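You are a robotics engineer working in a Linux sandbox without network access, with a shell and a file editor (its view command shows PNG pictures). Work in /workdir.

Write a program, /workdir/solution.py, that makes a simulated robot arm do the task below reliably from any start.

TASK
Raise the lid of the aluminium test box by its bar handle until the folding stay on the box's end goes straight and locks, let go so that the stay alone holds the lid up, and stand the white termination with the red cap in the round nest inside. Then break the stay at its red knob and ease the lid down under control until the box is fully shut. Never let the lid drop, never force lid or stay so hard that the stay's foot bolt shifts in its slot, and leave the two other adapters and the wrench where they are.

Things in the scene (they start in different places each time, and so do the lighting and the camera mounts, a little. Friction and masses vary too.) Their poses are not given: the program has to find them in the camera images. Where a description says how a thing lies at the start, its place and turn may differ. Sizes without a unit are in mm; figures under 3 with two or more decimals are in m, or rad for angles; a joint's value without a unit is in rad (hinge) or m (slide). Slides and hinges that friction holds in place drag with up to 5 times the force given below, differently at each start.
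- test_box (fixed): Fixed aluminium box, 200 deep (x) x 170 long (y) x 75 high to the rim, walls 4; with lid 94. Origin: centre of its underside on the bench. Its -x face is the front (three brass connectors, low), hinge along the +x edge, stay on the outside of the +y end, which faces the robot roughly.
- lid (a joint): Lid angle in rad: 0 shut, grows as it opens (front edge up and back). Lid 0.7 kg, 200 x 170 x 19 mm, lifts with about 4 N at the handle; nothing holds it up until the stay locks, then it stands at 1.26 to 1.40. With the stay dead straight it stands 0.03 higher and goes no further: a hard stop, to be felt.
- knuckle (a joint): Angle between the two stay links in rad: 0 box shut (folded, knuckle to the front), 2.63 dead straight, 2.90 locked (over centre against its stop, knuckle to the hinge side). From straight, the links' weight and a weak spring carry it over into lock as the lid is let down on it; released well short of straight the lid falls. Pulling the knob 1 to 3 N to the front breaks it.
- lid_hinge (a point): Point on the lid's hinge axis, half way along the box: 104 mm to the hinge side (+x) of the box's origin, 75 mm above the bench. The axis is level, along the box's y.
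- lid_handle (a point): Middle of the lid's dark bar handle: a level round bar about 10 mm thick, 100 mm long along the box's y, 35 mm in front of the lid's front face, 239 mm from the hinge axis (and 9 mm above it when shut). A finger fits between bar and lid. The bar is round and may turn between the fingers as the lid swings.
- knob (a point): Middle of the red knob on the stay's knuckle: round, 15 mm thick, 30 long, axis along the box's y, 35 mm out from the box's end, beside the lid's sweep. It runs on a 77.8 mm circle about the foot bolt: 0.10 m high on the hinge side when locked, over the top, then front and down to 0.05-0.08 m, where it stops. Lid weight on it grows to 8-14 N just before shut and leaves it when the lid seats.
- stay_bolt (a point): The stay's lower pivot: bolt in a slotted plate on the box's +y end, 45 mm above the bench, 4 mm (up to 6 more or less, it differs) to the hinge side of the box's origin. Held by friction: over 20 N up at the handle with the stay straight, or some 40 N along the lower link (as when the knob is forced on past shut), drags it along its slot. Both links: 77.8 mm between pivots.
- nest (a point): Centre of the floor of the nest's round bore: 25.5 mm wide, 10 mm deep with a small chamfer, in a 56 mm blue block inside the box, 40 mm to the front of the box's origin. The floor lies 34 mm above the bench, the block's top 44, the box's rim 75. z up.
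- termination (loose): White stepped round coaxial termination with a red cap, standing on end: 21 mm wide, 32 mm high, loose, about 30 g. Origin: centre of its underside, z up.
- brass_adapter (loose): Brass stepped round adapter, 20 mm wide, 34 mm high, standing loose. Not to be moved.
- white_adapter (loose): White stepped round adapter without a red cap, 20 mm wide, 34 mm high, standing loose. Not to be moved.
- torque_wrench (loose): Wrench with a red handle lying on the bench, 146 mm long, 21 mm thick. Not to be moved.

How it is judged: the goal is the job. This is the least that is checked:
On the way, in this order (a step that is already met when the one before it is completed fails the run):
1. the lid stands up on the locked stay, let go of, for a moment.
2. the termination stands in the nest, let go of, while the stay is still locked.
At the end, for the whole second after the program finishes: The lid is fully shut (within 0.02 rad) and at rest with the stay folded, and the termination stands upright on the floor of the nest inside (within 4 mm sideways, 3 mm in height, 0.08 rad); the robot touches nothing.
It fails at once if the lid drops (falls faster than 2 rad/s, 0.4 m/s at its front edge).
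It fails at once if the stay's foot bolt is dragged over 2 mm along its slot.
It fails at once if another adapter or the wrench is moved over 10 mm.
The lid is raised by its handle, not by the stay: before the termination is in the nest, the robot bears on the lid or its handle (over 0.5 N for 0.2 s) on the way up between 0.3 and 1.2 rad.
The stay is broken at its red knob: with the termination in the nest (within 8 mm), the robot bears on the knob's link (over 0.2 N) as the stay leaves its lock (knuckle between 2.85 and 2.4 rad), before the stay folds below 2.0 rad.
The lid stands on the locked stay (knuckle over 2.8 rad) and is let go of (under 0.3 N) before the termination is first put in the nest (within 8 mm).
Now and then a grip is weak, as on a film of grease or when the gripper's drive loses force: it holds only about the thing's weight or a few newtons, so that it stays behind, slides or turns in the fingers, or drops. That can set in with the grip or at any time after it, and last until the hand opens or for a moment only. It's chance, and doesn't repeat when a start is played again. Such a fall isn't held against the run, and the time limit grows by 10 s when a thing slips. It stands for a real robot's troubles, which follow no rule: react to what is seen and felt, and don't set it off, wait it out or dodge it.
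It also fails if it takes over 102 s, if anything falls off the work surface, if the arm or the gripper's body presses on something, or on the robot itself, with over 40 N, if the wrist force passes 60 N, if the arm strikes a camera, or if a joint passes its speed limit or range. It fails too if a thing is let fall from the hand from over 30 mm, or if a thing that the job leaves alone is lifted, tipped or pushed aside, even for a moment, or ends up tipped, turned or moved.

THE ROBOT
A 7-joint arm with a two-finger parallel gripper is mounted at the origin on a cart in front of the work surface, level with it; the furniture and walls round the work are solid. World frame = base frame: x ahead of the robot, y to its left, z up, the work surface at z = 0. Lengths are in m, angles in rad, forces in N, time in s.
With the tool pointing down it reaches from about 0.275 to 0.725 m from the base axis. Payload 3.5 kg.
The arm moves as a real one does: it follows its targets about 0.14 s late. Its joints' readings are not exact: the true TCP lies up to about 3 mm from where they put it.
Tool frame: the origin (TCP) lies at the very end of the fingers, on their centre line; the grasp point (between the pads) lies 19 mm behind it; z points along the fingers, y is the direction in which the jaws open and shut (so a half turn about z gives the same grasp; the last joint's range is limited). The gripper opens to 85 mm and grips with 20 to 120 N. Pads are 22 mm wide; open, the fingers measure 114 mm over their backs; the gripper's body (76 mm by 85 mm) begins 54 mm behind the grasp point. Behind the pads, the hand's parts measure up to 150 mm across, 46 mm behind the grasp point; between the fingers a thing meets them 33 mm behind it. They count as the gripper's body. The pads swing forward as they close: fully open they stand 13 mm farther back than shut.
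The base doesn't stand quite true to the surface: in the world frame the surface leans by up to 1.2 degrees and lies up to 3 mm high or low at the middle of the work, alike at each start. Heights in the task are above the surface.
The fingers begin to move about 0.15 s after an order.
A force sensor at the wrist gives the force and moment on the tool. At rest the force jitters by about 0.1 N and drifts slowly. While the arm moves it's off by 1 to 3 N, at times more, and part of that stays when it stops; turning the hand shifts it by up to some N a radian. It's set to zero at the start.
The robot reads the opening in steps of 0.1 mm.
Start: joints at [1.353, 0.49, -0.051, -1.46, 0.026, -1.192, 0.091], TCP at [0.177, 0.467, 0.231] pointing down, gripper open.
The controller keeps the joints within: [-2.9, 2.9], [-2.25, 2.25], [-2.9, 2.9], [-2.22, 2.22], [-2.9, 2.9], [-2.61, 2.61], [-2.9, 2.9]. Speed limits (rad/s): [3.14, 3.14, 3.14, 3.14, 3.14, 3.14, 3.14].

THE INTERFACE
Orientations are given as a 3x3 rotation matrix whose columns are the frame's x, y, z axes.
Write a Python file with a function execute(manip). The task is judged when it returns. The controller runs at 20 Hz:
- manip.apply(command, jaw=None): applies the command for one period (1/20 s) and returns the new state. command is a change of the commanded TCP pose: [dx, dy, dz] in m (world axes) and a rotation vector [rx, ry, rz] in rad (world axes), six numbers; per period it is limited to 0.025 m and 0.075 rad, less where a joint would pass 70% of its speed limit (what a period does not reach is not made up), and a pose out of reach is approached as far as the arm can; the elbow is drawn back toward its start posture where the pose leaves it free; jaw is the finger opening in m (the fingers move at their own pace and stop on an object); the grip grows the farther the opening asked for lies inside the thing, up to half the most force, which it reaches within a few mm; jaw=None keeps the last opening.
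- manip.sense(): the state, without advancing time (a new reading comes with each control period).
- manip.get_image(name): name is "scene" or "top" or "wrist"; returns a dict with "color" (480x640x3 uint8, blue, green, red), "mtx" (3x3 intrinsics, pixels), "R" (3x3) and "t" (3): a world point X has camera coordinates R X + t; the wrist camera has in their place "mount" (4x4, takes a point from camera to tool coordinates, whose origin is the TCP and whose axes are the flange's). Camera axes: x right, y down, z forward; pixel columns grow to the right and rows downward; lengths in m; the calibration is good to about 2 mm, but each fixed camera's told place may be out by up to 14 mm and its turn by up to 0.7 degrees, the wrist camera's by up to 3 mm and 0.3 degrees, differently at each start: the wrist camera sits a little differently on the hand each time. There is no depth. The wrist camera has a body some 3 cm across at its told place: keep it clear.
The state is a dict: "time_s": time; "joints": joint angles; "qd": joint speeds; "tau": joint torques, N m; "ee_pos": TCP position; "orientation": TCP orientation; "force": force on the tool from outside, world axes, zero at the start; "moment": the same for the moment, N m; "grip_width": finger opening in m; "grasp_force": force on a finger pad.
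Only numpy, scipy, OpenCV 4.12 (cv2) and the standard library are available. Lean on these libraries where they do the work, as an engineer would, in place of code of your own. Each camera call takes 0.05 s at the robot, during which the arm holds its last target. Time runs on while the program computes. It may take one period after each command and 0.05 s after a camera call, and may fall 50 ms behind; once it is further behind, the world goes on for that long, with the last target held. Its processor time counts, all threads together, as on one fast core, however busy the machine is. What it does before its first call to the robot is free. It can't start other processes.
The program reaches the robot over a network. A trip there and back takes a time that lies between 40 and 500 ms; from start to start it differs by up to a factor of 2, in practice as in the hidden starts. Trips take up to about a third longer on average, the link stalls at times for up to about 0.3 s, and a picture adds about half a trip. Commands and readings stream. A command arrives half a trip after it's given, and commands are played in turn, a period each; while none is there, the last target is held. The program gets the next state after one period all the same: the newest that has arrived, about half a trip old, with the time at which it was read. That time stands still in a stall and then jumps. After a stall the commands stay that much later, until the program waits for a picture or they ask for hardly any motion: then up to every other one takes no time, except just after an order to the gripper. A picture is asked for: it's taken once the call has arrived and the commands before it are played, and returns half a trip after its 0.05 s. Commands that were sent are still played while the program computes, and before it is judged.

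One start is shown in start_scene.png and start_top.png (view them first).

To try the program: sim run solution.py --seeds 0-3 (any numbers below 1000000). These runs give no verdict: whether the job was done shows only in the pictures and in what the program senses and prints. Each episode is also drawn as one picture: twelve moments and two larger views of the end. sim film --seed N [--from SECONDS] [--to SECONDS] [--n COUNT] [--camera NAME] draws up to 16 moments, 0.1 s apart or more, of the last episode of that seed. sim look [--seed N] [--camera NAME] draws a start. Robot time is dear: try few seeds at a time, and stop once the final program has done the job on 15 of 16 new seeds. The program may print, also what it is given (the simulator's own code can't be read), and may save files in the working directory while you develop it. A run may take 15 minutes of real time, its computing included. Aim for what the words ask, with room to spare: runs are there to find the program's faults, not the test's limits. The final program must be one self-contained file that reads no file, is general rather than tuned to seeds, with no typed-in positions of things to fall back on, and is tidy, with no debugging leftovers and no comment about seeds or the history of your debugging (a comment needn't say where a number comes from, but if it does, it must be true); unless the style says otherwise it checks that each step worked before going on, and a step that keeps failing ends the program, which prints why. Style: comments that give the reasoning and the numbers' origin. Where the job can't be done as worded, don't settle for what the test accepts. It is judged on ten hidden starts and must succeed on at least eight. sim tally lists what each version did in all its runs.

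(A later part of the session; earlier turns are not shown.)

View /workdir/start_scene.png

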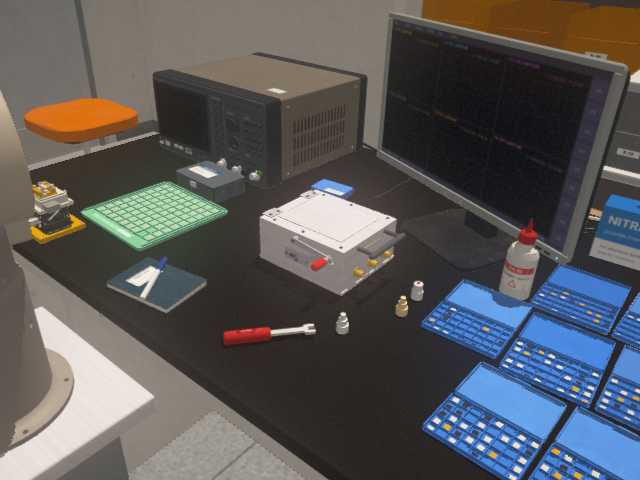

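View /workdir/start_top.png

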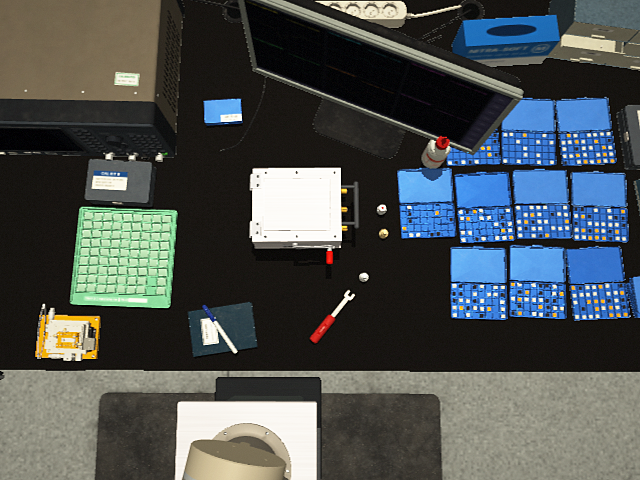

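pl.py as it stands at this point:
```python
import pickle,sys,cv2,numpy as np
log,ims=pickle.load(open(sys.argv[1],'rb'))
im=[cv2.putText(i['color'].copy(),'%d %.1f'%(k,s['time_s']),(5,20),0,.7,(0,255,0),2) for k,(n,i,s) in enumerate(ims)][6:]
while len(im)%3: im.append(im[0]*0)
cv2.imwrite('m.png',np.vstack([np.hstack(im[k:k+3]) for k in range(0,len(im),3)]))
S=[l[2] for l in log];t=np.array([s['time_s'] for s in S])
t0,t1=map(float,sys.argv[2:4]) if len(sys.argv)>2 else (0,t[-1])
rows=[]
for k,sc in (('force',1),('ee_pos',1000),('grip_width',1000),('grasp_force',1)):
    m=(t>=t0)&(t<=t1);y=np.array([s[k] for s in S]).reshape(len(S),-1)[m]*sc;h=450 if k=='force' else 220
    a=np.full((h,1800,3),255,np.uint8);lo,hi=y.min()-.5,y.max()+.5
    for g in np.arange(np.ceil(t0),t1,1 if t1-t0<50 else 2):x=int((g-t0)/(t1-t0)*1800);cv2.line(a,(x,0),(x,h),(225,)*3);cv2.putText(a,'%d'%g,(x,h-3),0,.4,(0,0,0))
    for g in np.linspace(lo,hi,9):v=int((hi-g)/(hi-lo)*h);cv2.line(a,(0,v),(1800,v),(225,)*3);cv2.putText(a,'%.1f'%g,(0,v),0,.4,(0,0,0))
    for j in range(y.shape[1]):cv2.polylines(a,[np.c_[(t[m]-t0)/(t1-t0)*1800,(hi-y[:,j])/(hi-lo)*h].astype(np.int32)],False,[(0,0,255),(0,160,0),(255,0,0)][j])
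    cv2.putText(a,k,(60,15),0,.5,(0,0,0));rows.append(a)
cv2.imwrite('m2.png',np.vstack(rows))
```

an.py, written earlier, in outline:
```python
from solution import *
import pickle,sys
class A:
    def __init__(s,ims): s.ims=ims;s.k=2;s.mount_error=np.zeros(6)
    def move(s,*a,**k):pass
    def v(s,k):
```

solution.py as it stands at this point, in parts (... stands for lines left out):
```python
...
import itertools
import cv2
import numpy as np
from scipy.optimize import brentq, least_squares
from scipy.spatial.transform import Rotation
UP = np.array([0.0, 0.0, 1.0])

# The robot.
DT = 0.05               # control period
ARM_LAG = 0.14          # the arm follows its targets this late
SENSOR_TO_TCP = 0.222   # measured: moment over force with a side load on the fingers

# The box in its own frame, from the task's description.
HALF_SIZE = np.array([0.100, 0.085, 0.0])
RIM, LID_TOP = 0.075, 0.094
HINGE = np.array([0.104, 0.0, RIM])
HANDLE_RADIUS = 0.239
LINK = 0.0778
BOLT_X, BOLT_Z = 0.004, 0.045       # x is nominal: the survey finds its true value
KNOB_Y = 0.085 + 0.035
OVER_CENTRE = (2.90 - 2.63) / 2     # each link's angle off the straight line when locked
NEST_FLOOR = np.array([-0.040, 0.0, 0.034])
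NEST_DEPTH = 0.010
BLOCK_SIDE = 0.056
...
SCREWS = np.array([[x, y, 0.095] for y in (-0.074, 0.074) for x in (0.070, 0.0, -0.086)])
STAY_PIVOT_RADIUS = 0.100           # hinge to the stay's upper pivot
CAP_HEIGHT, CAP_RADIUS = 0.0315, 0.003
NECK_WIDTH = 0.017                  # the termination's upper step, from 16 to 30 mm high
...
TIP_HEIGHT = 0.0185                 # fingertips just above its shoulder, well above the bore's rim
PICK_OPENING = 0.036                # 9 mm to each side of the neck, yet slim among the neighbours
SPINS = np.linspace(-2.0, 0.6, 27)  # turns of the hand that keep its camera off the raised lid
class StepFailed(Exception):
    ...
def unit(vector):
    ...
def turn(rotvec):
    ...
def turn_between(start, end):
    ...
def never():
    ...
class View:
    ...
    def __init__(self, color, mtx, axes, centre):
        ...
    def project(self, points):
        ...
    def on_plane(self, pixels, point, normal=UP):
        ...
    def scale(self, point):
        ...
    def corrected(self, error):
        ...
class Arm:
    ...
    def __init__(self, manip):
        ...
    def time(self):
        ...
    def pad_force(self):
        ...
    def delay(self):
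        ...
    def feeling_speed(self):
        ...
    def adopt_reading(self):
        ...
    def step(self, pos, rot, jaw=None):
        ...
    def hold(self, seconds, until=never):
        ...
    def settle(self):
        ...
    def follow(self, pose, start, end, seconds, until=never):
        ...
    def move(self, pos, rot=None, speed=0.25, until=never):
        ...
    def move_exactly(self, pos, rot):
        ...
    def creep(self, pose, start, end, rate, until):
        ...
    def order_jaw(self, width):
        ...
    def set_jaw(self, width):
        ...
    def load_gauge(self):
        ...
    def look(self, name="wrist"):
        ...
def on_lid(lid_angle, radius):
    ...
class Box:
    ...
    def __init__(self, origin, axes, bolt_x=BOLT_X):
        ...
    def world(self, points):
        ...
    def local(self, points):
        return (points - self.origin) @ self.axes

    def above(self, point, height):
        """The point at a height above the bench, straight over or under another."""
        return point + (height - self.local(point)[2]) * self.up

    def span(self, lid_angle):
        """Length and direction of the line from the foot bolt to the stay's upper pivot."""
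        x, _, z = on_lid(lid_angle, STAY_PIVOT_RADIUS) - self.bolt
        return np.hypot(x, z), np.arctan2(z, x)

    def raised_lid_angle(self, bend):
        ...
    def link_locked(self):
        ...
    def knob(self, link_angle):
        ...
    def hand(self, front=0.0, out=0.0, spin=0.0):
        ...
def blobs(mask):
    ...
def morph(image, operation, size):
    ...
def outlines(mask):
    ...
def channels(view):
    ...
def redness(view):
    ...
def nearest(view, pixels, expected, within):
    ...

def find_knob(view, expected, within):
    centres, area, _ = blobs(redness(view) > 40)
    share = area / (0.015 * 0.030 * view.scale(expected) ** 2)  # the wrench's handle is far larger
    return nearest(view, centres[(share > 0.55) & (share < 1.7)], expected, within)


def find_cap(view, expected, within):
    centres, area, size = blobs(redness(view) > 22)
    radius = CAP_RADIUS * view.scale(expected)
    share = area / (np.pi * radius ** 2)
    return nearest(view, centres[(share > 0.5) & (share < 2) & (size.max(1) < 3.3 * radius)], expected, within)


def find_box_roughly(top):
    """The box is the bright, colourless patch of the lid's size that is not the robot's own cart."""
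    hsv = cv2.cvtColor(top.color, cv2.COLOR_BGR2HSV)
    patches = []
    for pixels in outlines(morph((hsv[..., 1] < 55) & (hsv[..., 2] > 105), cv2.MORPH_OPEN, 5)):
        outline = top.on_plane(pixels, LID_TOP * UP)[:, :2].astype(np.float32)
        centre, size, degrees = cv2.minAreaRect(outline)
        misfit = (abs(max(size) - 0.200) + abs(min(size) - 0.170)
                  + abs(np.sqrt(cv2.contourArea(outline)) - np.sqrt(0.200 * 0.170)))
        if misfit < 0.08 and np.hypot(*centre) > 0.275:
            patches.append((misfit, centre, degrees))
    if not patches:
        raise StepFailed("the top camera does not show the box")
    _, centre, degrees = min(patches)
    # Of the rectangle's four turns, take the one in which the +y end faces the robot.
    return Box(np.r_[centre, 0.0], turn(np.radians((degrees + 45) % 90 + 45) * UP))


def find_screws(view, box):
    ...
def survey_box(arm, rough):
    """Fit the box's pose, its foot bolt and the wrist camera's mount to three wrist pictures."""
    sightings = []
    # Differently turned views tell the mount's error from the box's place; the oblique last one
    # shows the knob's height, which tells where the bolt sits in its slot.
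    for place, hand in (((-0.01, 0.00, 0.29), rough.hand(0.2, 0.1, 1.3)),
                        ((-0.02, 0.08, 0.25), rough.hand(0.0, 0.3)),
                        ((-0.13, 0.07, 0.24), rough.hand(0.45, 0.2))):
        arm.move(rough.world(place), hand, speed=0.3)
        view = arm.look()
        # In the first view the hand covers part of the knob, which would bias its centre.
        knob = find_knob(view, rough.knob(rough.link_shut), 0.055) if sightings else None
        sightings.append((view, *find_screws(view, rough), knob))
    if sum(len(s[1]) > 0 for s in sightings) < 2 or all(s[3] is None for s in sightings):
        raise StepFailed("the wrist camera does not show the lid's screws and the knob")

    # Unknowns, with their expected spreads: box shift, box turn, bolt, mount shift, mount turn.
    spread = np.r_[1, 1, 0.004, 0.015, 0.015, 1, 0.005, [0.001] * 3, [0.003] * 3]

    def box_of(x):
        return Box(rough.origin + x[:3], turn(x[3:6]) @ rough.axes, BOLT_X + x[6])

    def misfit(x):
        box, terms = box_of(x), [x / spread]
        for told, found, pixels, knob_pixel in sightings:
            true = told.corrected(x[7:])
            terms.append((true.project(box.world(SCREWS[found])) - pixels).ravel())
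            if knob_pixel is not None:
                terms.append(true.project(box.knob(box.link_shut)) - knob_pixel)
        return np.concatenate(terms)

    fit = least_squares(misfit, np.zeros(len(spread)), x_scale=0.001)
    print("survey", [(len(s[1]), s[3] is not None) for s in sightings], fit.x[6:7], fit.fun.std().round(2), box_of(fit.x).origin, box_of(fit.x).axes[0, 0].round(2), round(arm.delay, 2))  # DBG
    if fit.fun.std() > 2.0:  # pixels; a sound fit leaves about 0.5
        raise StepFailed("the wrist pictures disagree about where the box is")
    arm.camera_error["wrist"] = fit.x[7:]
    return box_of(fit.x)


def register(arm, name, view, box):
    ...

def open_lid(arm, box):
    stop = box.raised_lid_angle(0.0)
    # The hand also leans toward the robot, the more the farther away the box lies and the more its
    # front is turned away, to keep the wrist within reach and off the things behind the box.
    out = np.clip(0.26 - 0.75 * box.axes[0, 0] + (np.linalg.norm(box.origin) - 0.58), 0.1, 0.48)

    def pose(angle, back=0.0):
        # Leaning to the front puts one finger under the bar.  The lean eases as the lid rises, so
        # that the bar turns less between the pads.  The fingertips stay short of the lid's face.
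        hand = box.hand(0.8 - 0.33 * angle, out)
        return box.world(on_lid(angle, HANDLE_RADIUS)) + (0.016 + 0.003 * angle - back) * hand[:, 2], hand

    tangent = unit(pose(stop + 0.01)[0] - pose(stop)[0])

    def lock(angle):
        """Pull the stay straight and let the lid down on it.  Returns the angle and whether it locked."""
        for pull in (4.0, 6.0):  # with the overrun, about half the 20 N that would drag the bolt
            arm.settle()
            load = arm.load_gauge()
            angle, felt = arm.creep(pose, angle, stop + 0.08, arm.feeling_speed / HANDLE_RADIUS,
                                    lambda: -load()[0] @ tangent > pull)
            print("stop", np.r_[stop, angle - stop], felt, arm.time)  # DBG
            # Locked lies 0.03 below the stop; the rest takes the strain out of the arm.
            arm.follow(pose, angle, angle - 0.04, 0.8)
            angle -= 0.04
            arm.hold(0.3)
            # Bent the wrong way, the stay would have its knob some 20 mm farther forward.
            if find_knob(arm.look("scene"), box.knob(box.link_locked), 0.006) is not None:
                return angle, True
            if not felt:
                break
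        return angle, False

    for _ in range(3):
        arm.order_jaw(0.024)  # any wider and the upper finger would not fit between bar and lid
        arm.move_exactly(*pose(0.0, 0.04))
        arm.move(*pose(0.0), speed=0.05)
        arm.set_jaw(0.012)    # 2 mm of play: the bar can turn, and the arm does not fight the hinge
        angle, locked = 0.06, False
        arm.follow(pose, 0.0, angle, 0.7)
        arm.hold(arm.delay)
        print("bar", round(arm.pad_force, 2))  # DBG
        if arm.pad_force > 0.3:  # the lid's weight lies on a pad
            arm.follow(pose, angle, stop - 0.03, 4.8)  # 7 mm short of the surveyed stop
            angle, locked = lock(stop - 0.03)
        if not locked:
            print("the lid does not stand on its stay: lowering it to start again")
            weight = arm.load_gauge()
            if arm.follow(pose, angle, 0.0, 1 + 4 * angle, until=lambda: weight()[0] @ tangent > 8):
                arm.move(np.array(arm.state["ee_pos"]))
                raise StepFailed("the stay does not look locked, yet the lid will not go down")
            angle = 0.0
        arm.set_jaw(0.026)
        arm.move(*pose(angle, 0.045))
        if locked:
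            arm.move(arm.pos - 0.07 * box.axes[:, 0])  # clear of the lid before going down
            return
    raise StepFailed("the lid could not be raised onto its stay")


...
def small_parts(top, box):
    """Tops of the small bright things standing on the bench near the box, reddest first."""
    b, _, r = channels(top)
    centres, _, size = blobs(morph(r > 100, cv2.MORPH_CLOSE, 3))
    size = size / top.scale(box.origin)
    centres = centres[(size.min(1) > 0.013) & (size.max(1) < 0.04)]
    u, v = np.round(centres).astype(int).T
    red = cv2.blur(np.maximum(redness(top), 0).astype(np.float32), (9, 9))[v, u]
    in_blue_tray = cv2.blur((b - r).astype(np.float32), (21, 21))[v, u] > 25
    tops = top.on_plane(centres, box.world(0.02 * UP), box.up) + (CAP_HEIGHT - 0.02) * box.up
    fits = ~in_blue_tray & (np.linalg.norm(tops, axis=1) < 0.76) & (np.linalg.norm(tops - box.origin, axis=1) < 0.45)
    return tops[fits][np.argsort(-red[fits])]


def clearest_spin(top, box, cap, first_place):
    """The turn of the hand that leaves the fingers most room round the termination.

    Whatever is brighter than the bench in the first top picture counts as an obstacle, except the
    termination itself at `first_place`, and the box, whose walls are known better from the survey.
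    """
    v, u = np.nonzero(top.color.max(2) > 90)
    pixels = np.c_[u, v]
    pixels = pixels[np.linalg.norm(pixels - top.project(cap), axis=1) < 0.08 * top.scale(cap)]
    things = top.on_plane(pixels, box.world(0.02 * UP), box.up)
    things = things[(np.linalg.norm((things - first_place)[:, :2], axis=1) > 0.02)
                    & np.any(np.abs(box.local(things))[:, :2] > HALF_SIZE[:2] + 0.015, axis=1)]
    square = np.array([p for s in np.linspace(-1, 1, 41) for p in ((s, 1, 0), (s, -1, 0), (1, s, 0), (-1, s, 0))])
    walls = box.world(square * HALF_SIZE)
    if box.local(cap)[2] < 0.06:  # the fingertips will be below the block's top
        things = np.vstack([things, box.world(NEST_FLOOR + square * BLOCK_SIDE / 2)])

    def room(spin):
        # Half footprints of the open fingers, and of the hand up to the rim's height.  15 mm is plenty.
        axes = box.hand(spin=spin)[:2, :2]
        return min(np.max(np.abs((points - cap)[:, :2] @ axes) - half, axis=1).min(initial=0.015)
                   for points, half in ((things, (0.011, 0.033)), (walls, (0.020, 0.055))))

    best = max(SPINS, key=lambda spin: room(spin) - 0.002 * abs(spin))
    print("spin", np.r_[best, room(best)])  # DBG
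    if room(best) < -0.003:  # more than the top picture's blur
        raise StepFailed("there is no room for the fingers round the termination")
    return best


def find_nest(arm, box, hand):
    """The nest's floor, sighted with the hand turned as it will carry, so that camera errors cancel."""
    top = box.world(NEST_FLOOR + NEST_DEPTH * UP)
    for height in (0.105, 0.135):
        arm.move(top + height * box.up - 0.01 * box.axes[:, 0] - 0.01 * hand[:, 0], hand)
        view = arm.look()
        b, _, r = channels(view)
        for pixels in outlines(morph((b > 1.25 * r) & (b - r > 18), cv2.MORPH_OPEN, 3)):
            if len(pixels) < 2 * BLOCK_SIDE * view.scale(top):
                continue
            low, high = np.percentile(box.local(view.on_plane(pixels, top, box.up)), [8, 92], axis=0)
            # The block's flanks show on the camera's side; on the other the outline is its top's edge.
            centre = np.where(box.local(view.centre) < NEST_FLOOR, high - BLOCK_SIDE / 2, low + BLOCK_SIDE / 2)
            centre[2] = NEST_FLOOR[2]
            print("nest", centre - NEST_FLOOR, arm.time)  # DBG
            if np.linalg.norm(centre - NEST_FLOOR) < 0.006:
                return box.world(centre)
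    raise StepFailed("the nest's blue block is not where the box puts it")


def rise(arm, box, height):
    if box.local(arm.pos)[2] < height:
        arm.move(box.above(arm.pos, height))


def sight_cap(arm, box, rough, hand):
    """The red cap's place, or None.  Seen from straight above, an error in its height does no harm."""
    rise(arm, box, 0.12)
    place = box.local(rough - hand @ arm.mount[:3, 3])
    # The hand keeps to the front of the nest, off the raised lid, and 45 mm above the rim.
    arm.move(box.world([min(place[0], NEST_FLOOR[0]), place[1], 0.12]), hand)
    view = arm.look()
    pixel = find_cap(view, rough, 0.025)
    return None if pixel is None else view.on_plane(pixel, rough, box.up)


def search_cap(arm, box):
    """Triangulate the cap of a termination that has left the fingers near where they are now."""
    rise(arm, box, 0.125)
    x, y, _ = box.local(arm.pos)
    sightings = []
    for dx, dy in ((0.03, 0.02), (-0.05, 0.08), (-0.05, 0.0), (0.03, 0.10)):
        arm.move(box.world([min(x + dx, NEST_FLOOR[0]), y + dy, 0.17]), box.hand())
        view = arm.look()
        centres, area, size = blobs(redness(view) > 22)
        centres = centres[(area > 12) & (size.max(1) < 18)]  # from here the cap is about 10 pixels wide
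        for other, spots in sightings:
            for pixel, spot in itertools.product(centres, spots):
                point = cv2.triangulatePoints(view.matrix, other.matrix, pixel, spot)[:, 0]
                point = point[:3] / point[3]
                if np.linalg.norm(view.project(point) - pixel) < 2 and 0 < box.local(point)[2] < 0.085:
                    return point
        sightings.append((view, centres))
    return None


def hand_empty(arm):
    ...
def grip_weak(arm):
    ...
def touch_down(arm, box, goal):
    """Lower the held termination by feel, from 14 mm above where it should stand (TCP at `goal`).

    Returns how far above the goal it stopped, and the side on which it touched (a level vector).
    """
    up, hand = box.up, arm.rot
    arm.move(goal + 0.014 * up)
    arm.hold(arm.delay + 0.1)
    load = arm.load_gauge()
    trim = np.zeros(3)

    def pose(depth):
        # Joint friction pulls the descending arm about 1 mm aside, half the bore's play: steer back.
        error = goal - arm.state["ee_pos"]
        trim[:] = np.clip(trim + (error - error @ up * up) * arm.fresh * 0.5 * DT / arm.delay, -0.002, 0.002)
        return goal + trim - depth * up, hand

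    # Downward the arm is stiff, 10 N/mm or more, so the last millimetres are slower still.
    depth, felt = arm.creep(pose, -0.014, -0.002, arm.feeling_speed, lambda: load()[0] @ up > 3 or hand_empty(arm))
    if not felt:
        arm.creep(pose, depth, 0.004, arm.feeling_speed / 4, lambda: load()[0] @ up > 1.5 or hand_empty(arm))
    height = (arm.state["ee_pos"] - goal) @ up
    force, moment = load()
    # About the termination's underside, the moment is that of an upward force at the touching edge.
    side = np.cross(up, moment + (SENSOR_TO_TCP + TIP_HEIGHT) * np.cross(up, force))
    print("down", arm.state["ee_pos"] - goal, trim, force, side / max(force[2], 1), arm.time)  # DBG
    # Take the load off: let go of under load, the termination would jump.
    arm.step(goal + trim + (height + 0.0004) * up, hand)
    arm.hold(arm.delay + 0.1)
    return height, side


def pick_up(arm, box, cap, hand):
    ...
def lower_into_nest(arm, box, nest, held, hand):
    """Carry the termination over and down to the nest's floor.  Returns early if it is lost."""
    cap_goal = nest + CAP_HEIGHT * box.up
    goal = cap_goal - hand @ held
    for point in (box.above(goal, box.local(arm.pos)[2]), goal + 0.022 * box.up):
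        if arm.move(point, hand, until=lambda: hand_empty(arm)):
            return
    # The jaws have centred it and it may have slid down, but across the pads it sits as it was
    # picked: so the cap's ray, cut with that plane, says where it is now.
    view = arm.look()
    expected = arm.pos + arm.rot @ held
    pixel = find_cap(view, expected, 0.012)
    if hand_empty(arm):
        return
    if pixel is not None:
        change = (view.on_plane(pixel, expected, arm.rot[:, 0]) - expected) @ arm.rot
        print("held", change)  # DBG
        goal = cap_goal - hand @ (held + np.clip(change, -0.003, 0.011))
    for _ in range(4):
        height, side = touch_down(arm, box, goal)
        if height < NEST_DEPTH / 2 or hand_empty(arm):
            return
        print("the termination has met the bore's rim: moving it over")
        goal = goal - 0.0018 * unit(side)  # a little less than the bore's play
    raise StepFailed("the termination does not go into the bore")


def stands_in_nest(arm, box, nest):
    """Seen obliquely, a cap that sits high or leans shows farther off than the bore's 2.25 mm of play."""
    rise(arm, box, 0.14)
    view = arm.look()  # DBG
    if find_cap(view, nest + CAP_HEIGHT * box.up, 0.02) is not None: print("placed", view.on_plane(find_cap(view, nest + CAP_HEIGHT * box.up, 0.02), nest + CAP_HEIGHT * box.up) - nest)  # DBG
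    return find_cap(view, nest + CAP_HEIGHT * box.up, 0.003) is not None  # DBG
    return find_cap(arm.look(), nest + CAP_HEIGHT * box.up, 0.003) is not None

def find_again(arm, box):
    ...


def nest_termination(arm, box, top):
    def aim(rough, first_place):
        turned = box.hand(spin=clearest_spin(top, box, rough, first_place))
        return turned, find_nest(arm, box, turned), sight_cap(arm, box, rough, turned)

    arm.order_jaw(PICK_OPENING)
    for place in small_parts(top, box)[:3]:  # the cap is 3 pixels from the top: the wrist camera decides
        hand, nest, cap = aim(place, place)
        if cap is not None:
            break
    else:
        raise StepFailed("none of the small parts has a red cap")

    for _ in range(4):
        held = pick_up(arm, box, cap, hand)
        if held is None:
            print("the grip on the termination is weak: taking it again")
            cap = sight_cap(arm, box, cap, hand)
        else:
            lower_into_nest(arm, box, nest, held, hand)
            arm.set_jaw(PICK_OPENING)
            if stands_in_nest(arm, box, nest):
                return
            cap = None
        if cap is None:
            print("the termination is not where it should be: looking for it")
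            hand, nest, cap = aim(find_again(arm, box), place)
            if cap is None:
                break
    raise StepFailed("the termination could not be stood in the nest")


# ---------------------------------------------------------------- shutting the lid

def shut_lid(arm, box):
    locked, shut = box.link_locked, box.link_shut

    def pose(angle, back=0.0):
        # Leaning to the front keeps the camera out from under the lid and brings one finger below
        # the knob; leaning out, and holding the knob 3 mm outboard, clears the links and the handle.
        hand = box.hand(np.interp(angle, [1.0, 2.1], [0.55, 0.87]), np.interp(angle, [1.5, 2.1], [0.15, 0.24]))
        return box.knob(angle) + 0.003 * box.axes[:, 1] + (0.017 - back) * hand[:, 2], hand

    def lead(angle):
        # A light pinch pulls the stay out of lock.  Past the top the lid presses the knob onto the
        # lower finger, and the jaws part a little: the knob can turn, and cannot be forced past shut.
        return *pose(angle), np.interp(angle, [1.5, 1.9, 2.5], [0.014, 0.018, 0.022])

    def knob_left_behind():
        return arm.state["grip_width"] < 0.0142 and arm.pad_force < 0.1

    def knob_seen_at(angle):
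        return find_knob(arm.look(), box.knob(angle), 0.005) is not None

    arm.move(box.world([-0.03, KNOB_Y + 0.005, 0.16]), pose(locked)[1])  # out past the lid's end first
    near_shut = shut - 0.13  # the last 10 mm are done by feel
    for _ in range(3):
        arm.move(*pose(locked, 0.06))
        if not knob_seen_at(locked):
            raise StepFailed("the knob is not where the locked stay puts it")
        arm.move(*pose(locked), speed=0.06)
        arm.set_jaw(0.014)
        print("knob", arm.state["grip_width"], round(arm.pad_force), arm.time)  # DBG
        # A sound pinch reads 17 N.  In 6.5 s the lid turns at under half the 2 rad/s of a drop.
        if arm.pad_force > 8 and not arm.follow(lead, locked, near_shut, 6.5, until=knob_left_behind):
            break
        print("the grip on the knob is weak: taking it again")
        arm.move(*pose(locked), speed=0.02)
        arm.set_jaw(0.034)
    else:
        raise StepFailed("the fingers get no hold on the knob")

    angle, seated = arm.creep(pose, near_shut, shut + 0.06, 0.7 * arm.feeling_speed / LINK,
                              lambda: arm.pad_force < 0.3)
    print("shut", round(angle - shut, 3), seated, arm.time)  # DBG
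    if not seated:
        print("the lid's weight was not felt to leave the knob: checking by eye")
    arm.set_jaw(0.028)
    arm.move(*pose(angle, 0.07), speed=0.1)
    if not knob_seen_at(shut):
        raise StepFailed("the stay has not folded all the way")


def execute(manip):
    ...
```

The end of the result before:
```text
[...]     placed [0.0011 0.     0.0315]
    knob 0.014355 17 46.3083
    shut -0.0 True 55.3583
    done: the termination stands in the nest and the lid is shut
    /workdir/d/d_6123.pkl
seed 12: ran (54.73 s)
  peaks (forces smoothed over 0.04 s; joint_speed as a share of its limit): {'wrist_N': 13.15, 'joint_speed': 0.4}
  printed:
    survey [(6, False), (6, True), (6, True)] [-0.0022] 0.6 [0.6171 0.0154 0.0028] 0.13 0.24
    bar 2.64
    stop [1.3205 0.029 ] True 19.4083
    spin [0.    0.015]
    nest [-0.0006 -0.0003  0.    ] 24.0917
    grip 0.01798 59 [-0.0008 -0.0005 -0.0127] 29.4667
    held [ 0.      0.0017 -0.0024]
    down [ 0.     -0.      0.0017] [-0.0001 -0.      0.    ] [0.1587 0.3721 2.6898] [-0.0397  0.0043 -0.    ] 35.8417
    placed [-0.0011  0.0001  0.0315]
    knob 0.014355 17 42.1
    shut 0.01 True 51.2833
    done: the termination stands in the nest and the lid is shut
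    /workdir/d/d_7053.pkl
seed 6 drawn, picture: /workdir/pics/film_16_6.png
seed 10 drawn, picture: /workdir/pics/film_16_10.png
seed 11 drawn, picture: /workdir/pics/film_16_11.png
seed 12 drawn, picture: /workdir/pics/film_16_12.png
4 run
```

```bash
cd /workdir; python3 pl.py d/d_9266.pkl; python3 -c "
import pickle,cv2,numpy as np
l,i=pickle.load(open('d/d_9266.pkl','rb'));a=cv2.resize(i[0][1]['color'][110:350,230:470],None,fx=4,fy=4,interpolation=cv2.INTER_NEAREST)
b=[]
for f in ('d_4209','d_7053'):
    l,i=pickle.load(open(f'd/{f}.pkl','rb'));b.append(np.hstack([i[7][1]['color'][:,80:560],i[8][1]['color'][:,120:600]]))
cv2.imwrite('m2.png',np.hstack([a,np.vstack(b)]))"
```

View /workdir/m.png

View /workdir/m2.png

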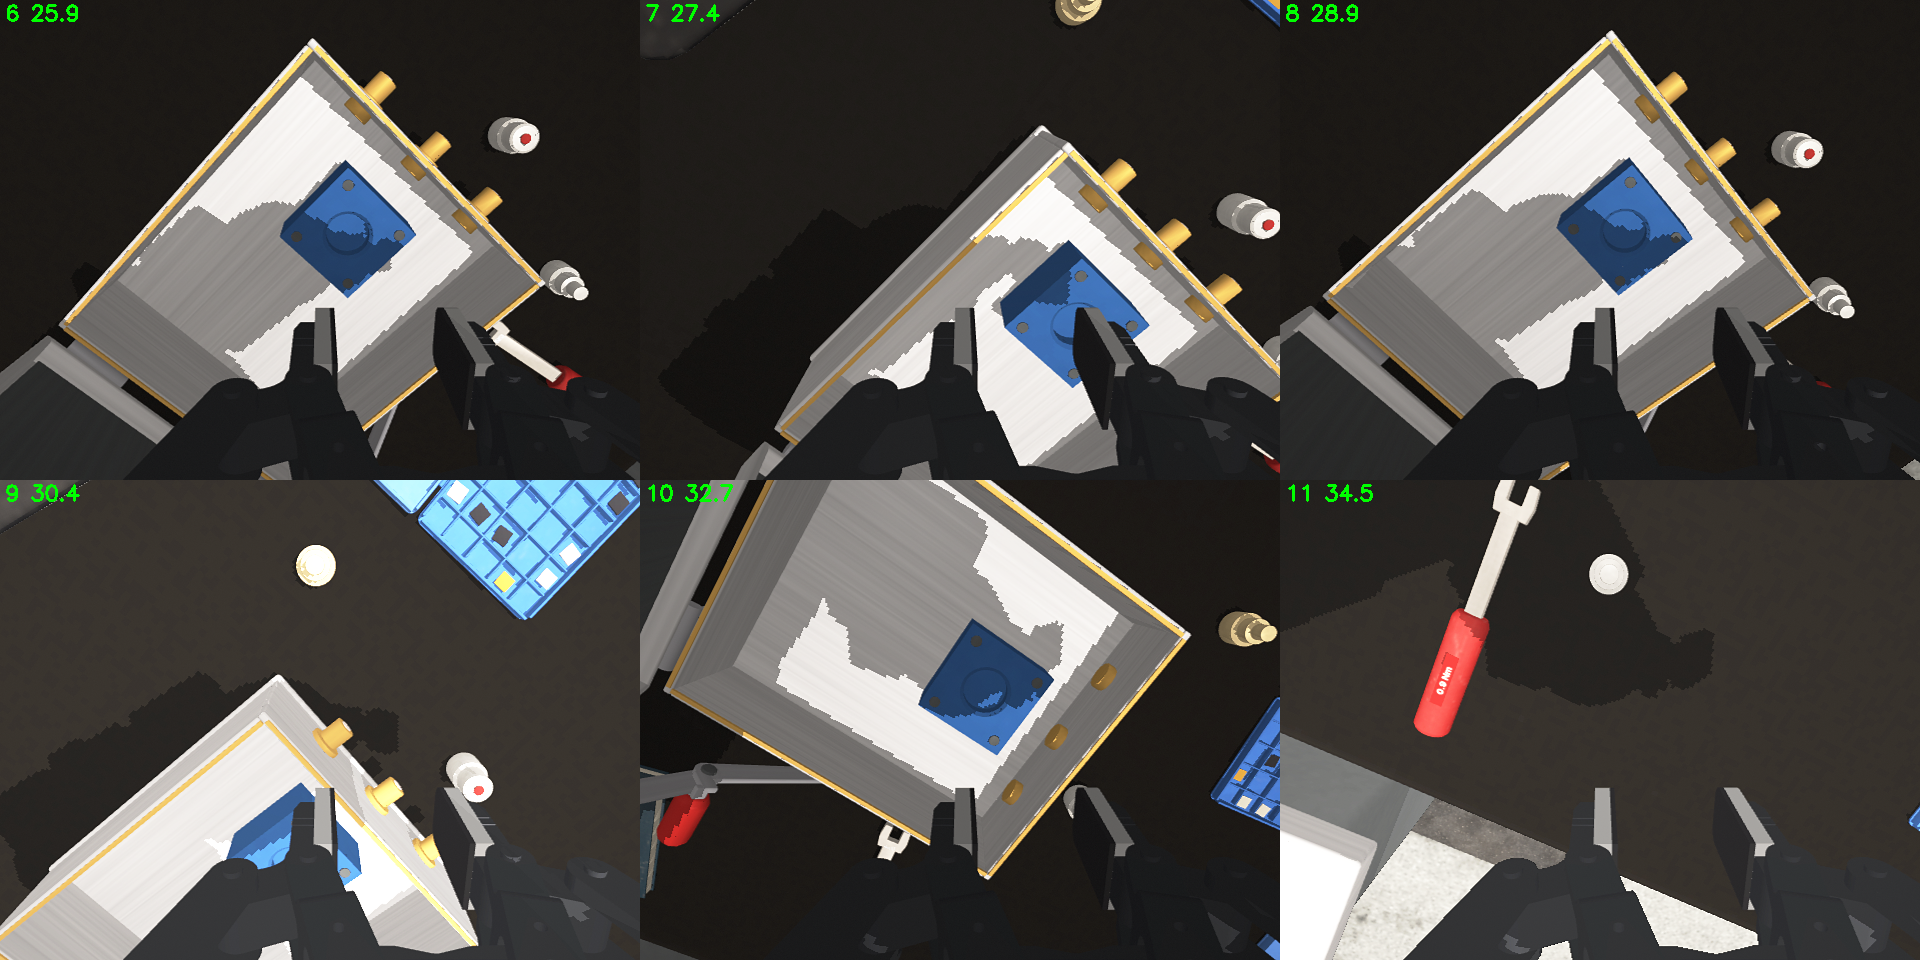

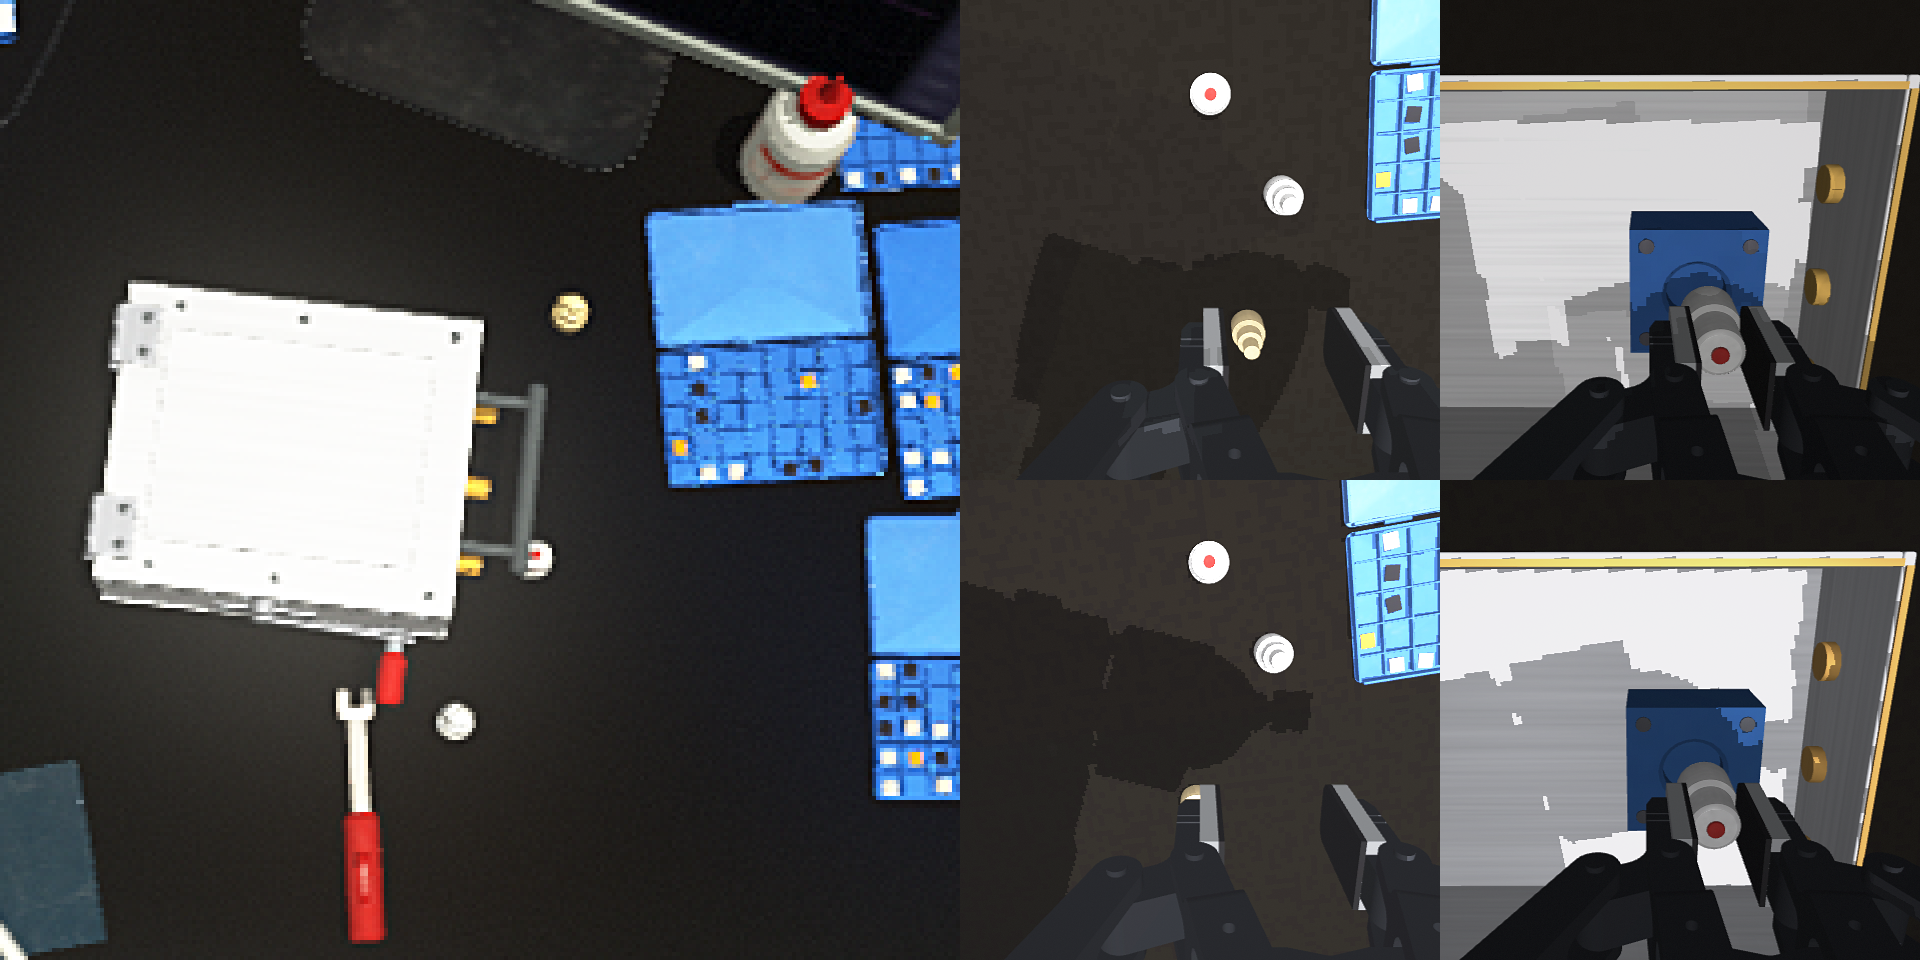

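```bash
cd /workdir; python3 - <<'E'
s=open('solution.py').read()
def rep(a,b):
    global s
    assert s.count(a)==1,a
    s=s.replace(a,b)
def cut(a,b,new):
    global s
    i=s.index(a);j=s.index(b,i);s=s[:i]+new+s[j:]
cut('def find_cap(','def find_box_roughly','''def cap_spots(view):
    """Centres and radii of the small red spots that have a lighter ring all round them."""
    centres, area, size = blobs(redness(view) > 22)
    small = (area > 12) & (size.max(1) < 32) & (area > 0.4 * size.max(1) ** 2)
    centres, radii = centres[small], np.sqrt(area[small] / np.pi)

    def green(pixels):
        u, v = np.clip(np.round(pixels).astype(int), 0, np.array(view.color.shape[1::-1]) - 1).T
        return view.color[v, u, 1].astype(int)

    lighter = [green(centres + np.outer(1.8 * radii, (np.cos(a), np.sin(a)))) > green(centres) + 12
               for a in np.arange(12) * np.pi / 6]
    ringed = np.sum(lighter, axis=0) >= 10
    return centres[ringed], radii[ringed]


def find_cap(view, expected, within):
    centres, radii = cap_spots(view)
    share = radii / (CAP_RADIUS * view.scale(view.on_plane(centres, expected)))
    return nearest(view, centres[(share > 0.7) & (share < 1.45)], expected, within)


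''')
rep('''        centres, area, size = blobs(redness(view) > 22)
        centres = centres[(area > 12) & (size.max(1) < 18)]  # from here the cap is about 10 pixels wide
''','''        centres, _ = cap_spots(view)
''')
rep('((-0.13, 0.07, 0.24), rough.hand(0.45, 0.2))','((-0.12, 0.09, 0.24), rough.hand(0.42, 0.33))')
rep('''
# The box in its own''','''SHOULDER = 0.345 * UP   # this and the next: fitted to logged joint angles and TCP poses
WRIST_TO_TCP = 0.361
WRIST_REACH = 0.71      # the stretched arm spans 0.75; this keeps the elbow bent

# The box in its own''')
cut('    # The hand also leans toward','    def pose(angle, back','''    # Leaning to the front puts one finger under the bar.  The hand also leans out toward the robot,
    # the more so when the box's front is turned away, to keep the wrist off the things behind the box.
    front, out = 0.8, np.clip(0.26 - 0.75 * box.axes[0, 0], 0.1, 0.42)
    bar = box.world(on_lid(0.0, HANDLE_RADIUS))
    while front > 0.55 and np.linalg.norm(bar - WRIST_TO_TCP * box.hand(front, out)[:, 2] - SHOULDER) > WRIST_REACH:
        front, out = front - 0.02, out + 0.015  # a far box: draw the wrist in

''')
cut('        # Leaning to the front puts one finger under the bar.  The lean','        return box.world(on_lid(angle','''        # The lean eases as the lid rises, so that the bar turns less between the pads.
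        # The fingertips, 16 to 20 mm past the bar, stay short of the lid's face.
        hand = box.hand(front + (0.35 - front) * angle / stop, out)
''')
rep('''    fits = ~in_blue_tray & (np.linalg.norm(tops, axis=1) < 0.76) & (np.linalg.norm(tops - box.origin, axis=1) < 0.45)
''','''    fits = (~in_blue_tray & box.outside(tops, 0.025) & (np.linalg.norm(tops, axis=1) < 0.76)
            & (np.linalg.norm(tops - box.origin, axis=1) < 0.45))
''')
rep('''    def span(self''','''    def outside(self, points, margin):
        """Which points lie farther than a margin outside the box's footprint."""
        return np.any(np.abs(self.local(points))[:, :2] > HALF_SIZE[:2] + margin, axis=1)

    def span(self''')
rep('''    things = things[(np.linalg.norm((things - first_place)[:, :2], axis=1) > 0.02)
                    & np.any(np.abs(box.local(things))[:, :2] > HALF_SIZE[:2] + 0.015, axis=1)]
''','''    things = things[(np.linalg.norm((things - first_place)[:, :2], axis=1) > 0.02) & box.outside(things, 0.01)]
''')
cut('    Whatever is brighter than the bench','    pixels = np.c_[u, v]','''    Whatever is bright in the first top picture counts as an obstacle (the dark handle, raised since,
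    does not), except the termination itself at `first_place` and the box, whose walls are surveyed.
    """
    v, u = np.nonzero(morph(top.color.max(2) > 150, cv2.MORPH_OPEN, 2))
''')
cut('def sight_cap','    view = arm.look()','''def hover(arm, box, point, height, hand):
    """Bring the TCP over a point, clear of the rim, but no nearer to the raised lid than the nest is."""
    rise(arm, box, 0.12)
    x, y, _ = box.local(point)
    arm.move(box.world([min(x, NEST_FLOOR[0]), y, height]), hand)


def find_termination(arm, box, top):
    """The cap's rough place.  It is only 3 pixels wide from the top, so the wrist camera decides."""
    places = list(small_parts(top, box)[:3])
    # The shut lid's handle may have hidden it from the top camera.
    places.insert(1, box.above(box.world(on_lid(0.0, HANDLE_RADIUS + 0.02)), CAP_HEIGHT))
    hand = box.hand()
    for place in places:
        hover(arm, box, place - 0.5 * hand @ arm.mount[:3, 3], 0.2, hand)
        view = arm.look()
        pixel = find_cap(view, place, 0.15)
        if pixel is not None:
            return view.on_plane(pixel, place, box.up)
    raise StepFailed("none of the small parts has a red cap")


def sight_cap(arm, box, rough, hand):
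    """The red cap's place, or None.  Seen from straight above, an error in its height does no harm."""
    hover(arm, box, rough - hand @ arm.mount[:3, 3], 0.12, hand)
''')
cut('    rise(arm, box, 0.125)','        view = arm.look()','''    here, sightings = arm.pos, []
    for offset in ((0.03, 0.02), (-0.05, 0.08), (-0.05, 0.0), (0.03, 0.10)):
        hover(arm, box, here + box.axes[:, :2] @ offset, 0.17, box.hand())
''')
cut('    # The jaws have centred it','    view = arm.look()','')
cut('        change = (view.on_plane','    for _ in range(4):','''        # The cap lies somewhere on this ray.  If it sits across the pads as it was picked, the ray
        # tells how far it has sunk.  That is no surer than the height it was picked at, so split
        # the difference, unless it is so far down that the termination must have slid.
        sunk = (view.on_plane(pixel, expected, arm.rot[:, 0]) - expected) @ arm.rot[:, 2]
        sunk = np.clip(max(sunk / 2, sunk - 0.001), -0.003, 0.011)
        cap = view.on_plane(pixel, expected - sunk * box.up, box.up)
        print("held", (cap - expected) @ arm.rot)  # DBG
        goal = cap_goal - hand @ ((cap - arm.pos) @ arm.rot)
''')
cut('    def aim(rough','    for _ in range(4):\n        held','''    arm.order_jaw(PICK_OPENING)
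    first_place = find_termination(arm, box, top)

    def aim(rough):
        turned = box.hand(spin=clearest_spin(top, box, rough, first_place))
        return turned, find_nest(arm, box, turned), sight_cap(arm, box, rough, turned)

    hand, nest, cap = aim(first_place)
''')
cut('    for _ in range(4):\n        held','    raise StepFailed("the termination could not be stood','''    for _ in range(4):
        if cap is None:
            print("the termination is not where it should be: looking for it")
            hand, nest, cap = aim(find_again(arm, box))
            if cap is None:
                break
        held = pick_up(arm, box, cap, hand)
        if held is None:
            print("the grip on the termination is weak: taking it again")
            cap = sight_cap(arm, box, cap, hand)
            continue
        lower_into_nest(arm, box, nest, held, hand)
        arm.set_jaw(PICK_OPENING)
        if stands_in_nest(arm, box, nest):
            return
        cap = None
''')
rep('-0.014, -0.002, arm.feeling_speed, lambda','-0.014, -0.0025, arm.feeling_speed,\n                            lambda')
rep('''        arm.move(top + height * box.up - 0.01 * box.axes[:, 0] - 0.01 * hand[:, 0], hand)''','''        hover(arm, box, top - 0.02 * box.axes[:, 0] - 0.015 * hand[:, 0], height, hand)''')
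rep('(0.105, 0.135)','(0.15, 0.18)')
rep('arm.set_jaw(0.028)','arm.set_jaw(0.024)  # no wider: the lower finger is close to things on the bench')
open('solution.py','w').write(s)
E
cat > off.py <<'E'
from an import *
import glob,ik,itertools
for f in sorted(glob.glob('d/[bcd]_*.pkl')):
    log,ims=pickle.load(open(f,'rb'));out=[]
    for n,i,st in ims[2:]:
        if n=='wrist': out.append(np.round(cap_spots(View(i['color'],i['mtx'],np.eye(3),np.zeros(3)))[1],1).tolist())
    print(f,out)
for c,yaw in itertools.product([(.63,-.145),(.52,.05)],(-14,14)):
    B=Box(np.r_[c,0],turn([0,0,np.radians(90+yaw)]));q=ik.q0
    front,out=.8,np.clip(.26-.75*B.axes[0,0],.1,.42);bar=B.world(on_lid(0,.239));Q=[]
    while front > 0.55 and np.linalg.norm(bar - WRIST_TO_TCP * B.hand(front, out)[:, 2] - SHOULDER) > WRIST_REACH: front,out=front-.02,out+.015
    for p,h in (((-0.01, 0.0, 0.29), B.hand(0.2, 0.1, 1.3)),((-0.02, 0.08, 0.25), B.hand(0.0, 0.3)),((-0.12, 0.09, 0.24), B.hand(0.42, 0.33))):
        q,_=ik.go(q,B.world(p),h,40);Q.append(q)
    for a,bk in ((0,.04),(0,0),(.5,0),(1,0),(1.4,0),(1.4,.045)):
        h=B.hand(front+(.35-front)*a/1.35,out);q,_=ik.go(q,B.world(on_lid(a,.239))+(.016-bk)*h[:,2],h);Q.append(q)
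    q,_=ik.go(q,B.world([-.16,.04,.2]),B.hand());Q.append(q)
    for a,bk in ((.85,0),(2.1,0),(3,0),(3,.07)):
        h=B.hand(np.interp(a,[1,2.1],[.55,.87]),np.interp(a,[1.5,2.1],[.15,.24]));q,_=ik.go(q,B.knob(a)+(.017-bk)*h[:,2],h);Q.append(q)
    print(c,yaw,front,out,'\n',np.array(Q)[:,3],'\n',np.array(Q)[:,5])
E
python3 off.py
```

```text
d/b_3581.pkl [[], [], [], [], [6.0], [8.9], [8.8], [5.4], [], []]
d/b_3969.pkl [[3.0], [3.6], [4.6], [5.7], [5.8], [8.8], [6.1]]
d/b_6701.pkl [[], [], [], [], [6.0], [9.1], [8.9], [5.6], [], []]
d/b_6821.pkl [[], [3.8], [], [], [5.6], [8.6], [8.8], [5.6], [], []]
d/c_1125.pkl [[3.2], [3.6], [4.5], [], [5.4], [8.8], [8.8], [5.5], [], []]
d/c_3969.pkl [[3.0], [3.6], [4.6], [], [5.5], [8.2], [8.7], [5.7], [], []]
d/c_4209.pkl [[], [], [], [], [5.6], [8.5], [9.0], [], [], [], [], []]
d/c_5344.pkl [[3.1], [3.7], [5.2], [], [5.7], [9.0], [8.8], [5.7], [], []]
d/c_9235.pkl [[], [3.7], [4.9], [], [5.7], [8.6], [8.9], [5.8], [], []]
d/d_4209.pkl [[], [], [], [], [6.3], [8.9], [5.8], [], []]
d/d_6123.pkl [[], [], [], [], [6.1], [8.9], [5.9], [], []]
d/d_7053.pkl [[], [], [], [], [6.2], [8.8], [5.7], [], []]
d/d_9266.pkl [[3.2], [], [4.3], [5.3], [5.6], [5.3], [5.0], [], []]
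(0.63, -0.145) -14 0.76 0.13 
 [-0.89 -1.54 -1.45 -0.8  -0.89 -0.99 -1.02 -1.01 -0.93 -1.07 -1.68 -1.55 -1.48 -1.44] 
 [-1.46 -0.85 -1.1  -1.5  -1.4  -1.39 -1.38 -1.36 -1.48 -1.33 -0.81 -1.09 -1.07 -1.2 ]
(0.63, -0.145) 14 0.5799999999999998 0.5850000000000001 
 [-0.67 -1.42 -0.87 -0.85 -0.88 -1.05 -1.26 -1.43 -1.39 -0.61 -1.39 -0.92 -0.72 -0.5 ] 
 [-1.69 -1.   -1.56 -1.31 -1.24 -1.21 -1.13 -1.01 -1.12 -1.59 -1.21 -1.66 -1.73 -1.98]
(0.52, 0.05) -14 0.8 0.1 
 [-1.42 -1.87 -1.95 -1.57 -1.63 -1.64 -1.55 -1.43 -1.36 -1.65 -2.1  -2.1  -2.05 -2.04] 
 [-1.18 -0.76 -0.86 -1.14 -1.03 -1.09 -1.11 -1.13 -1.24 -1.05 -0.52 -0.96 -0.9  -1.  ]
(0.52, 0.05) 14 0.8 0.42 
 [-1.3  -1.85 -1.58 -1.34 -1.39 -1.52 -1.62 -1.69 -1.63 -1.39 -1.92 -1.68 -1.59 -1.51] 
 [-1.33 -0.78 -1.22 -1.24 -1.14 -1.13 -1.05 -0.9  -1.02 -1.16 -0.87 -1.22 -1.18 -1.33]
```

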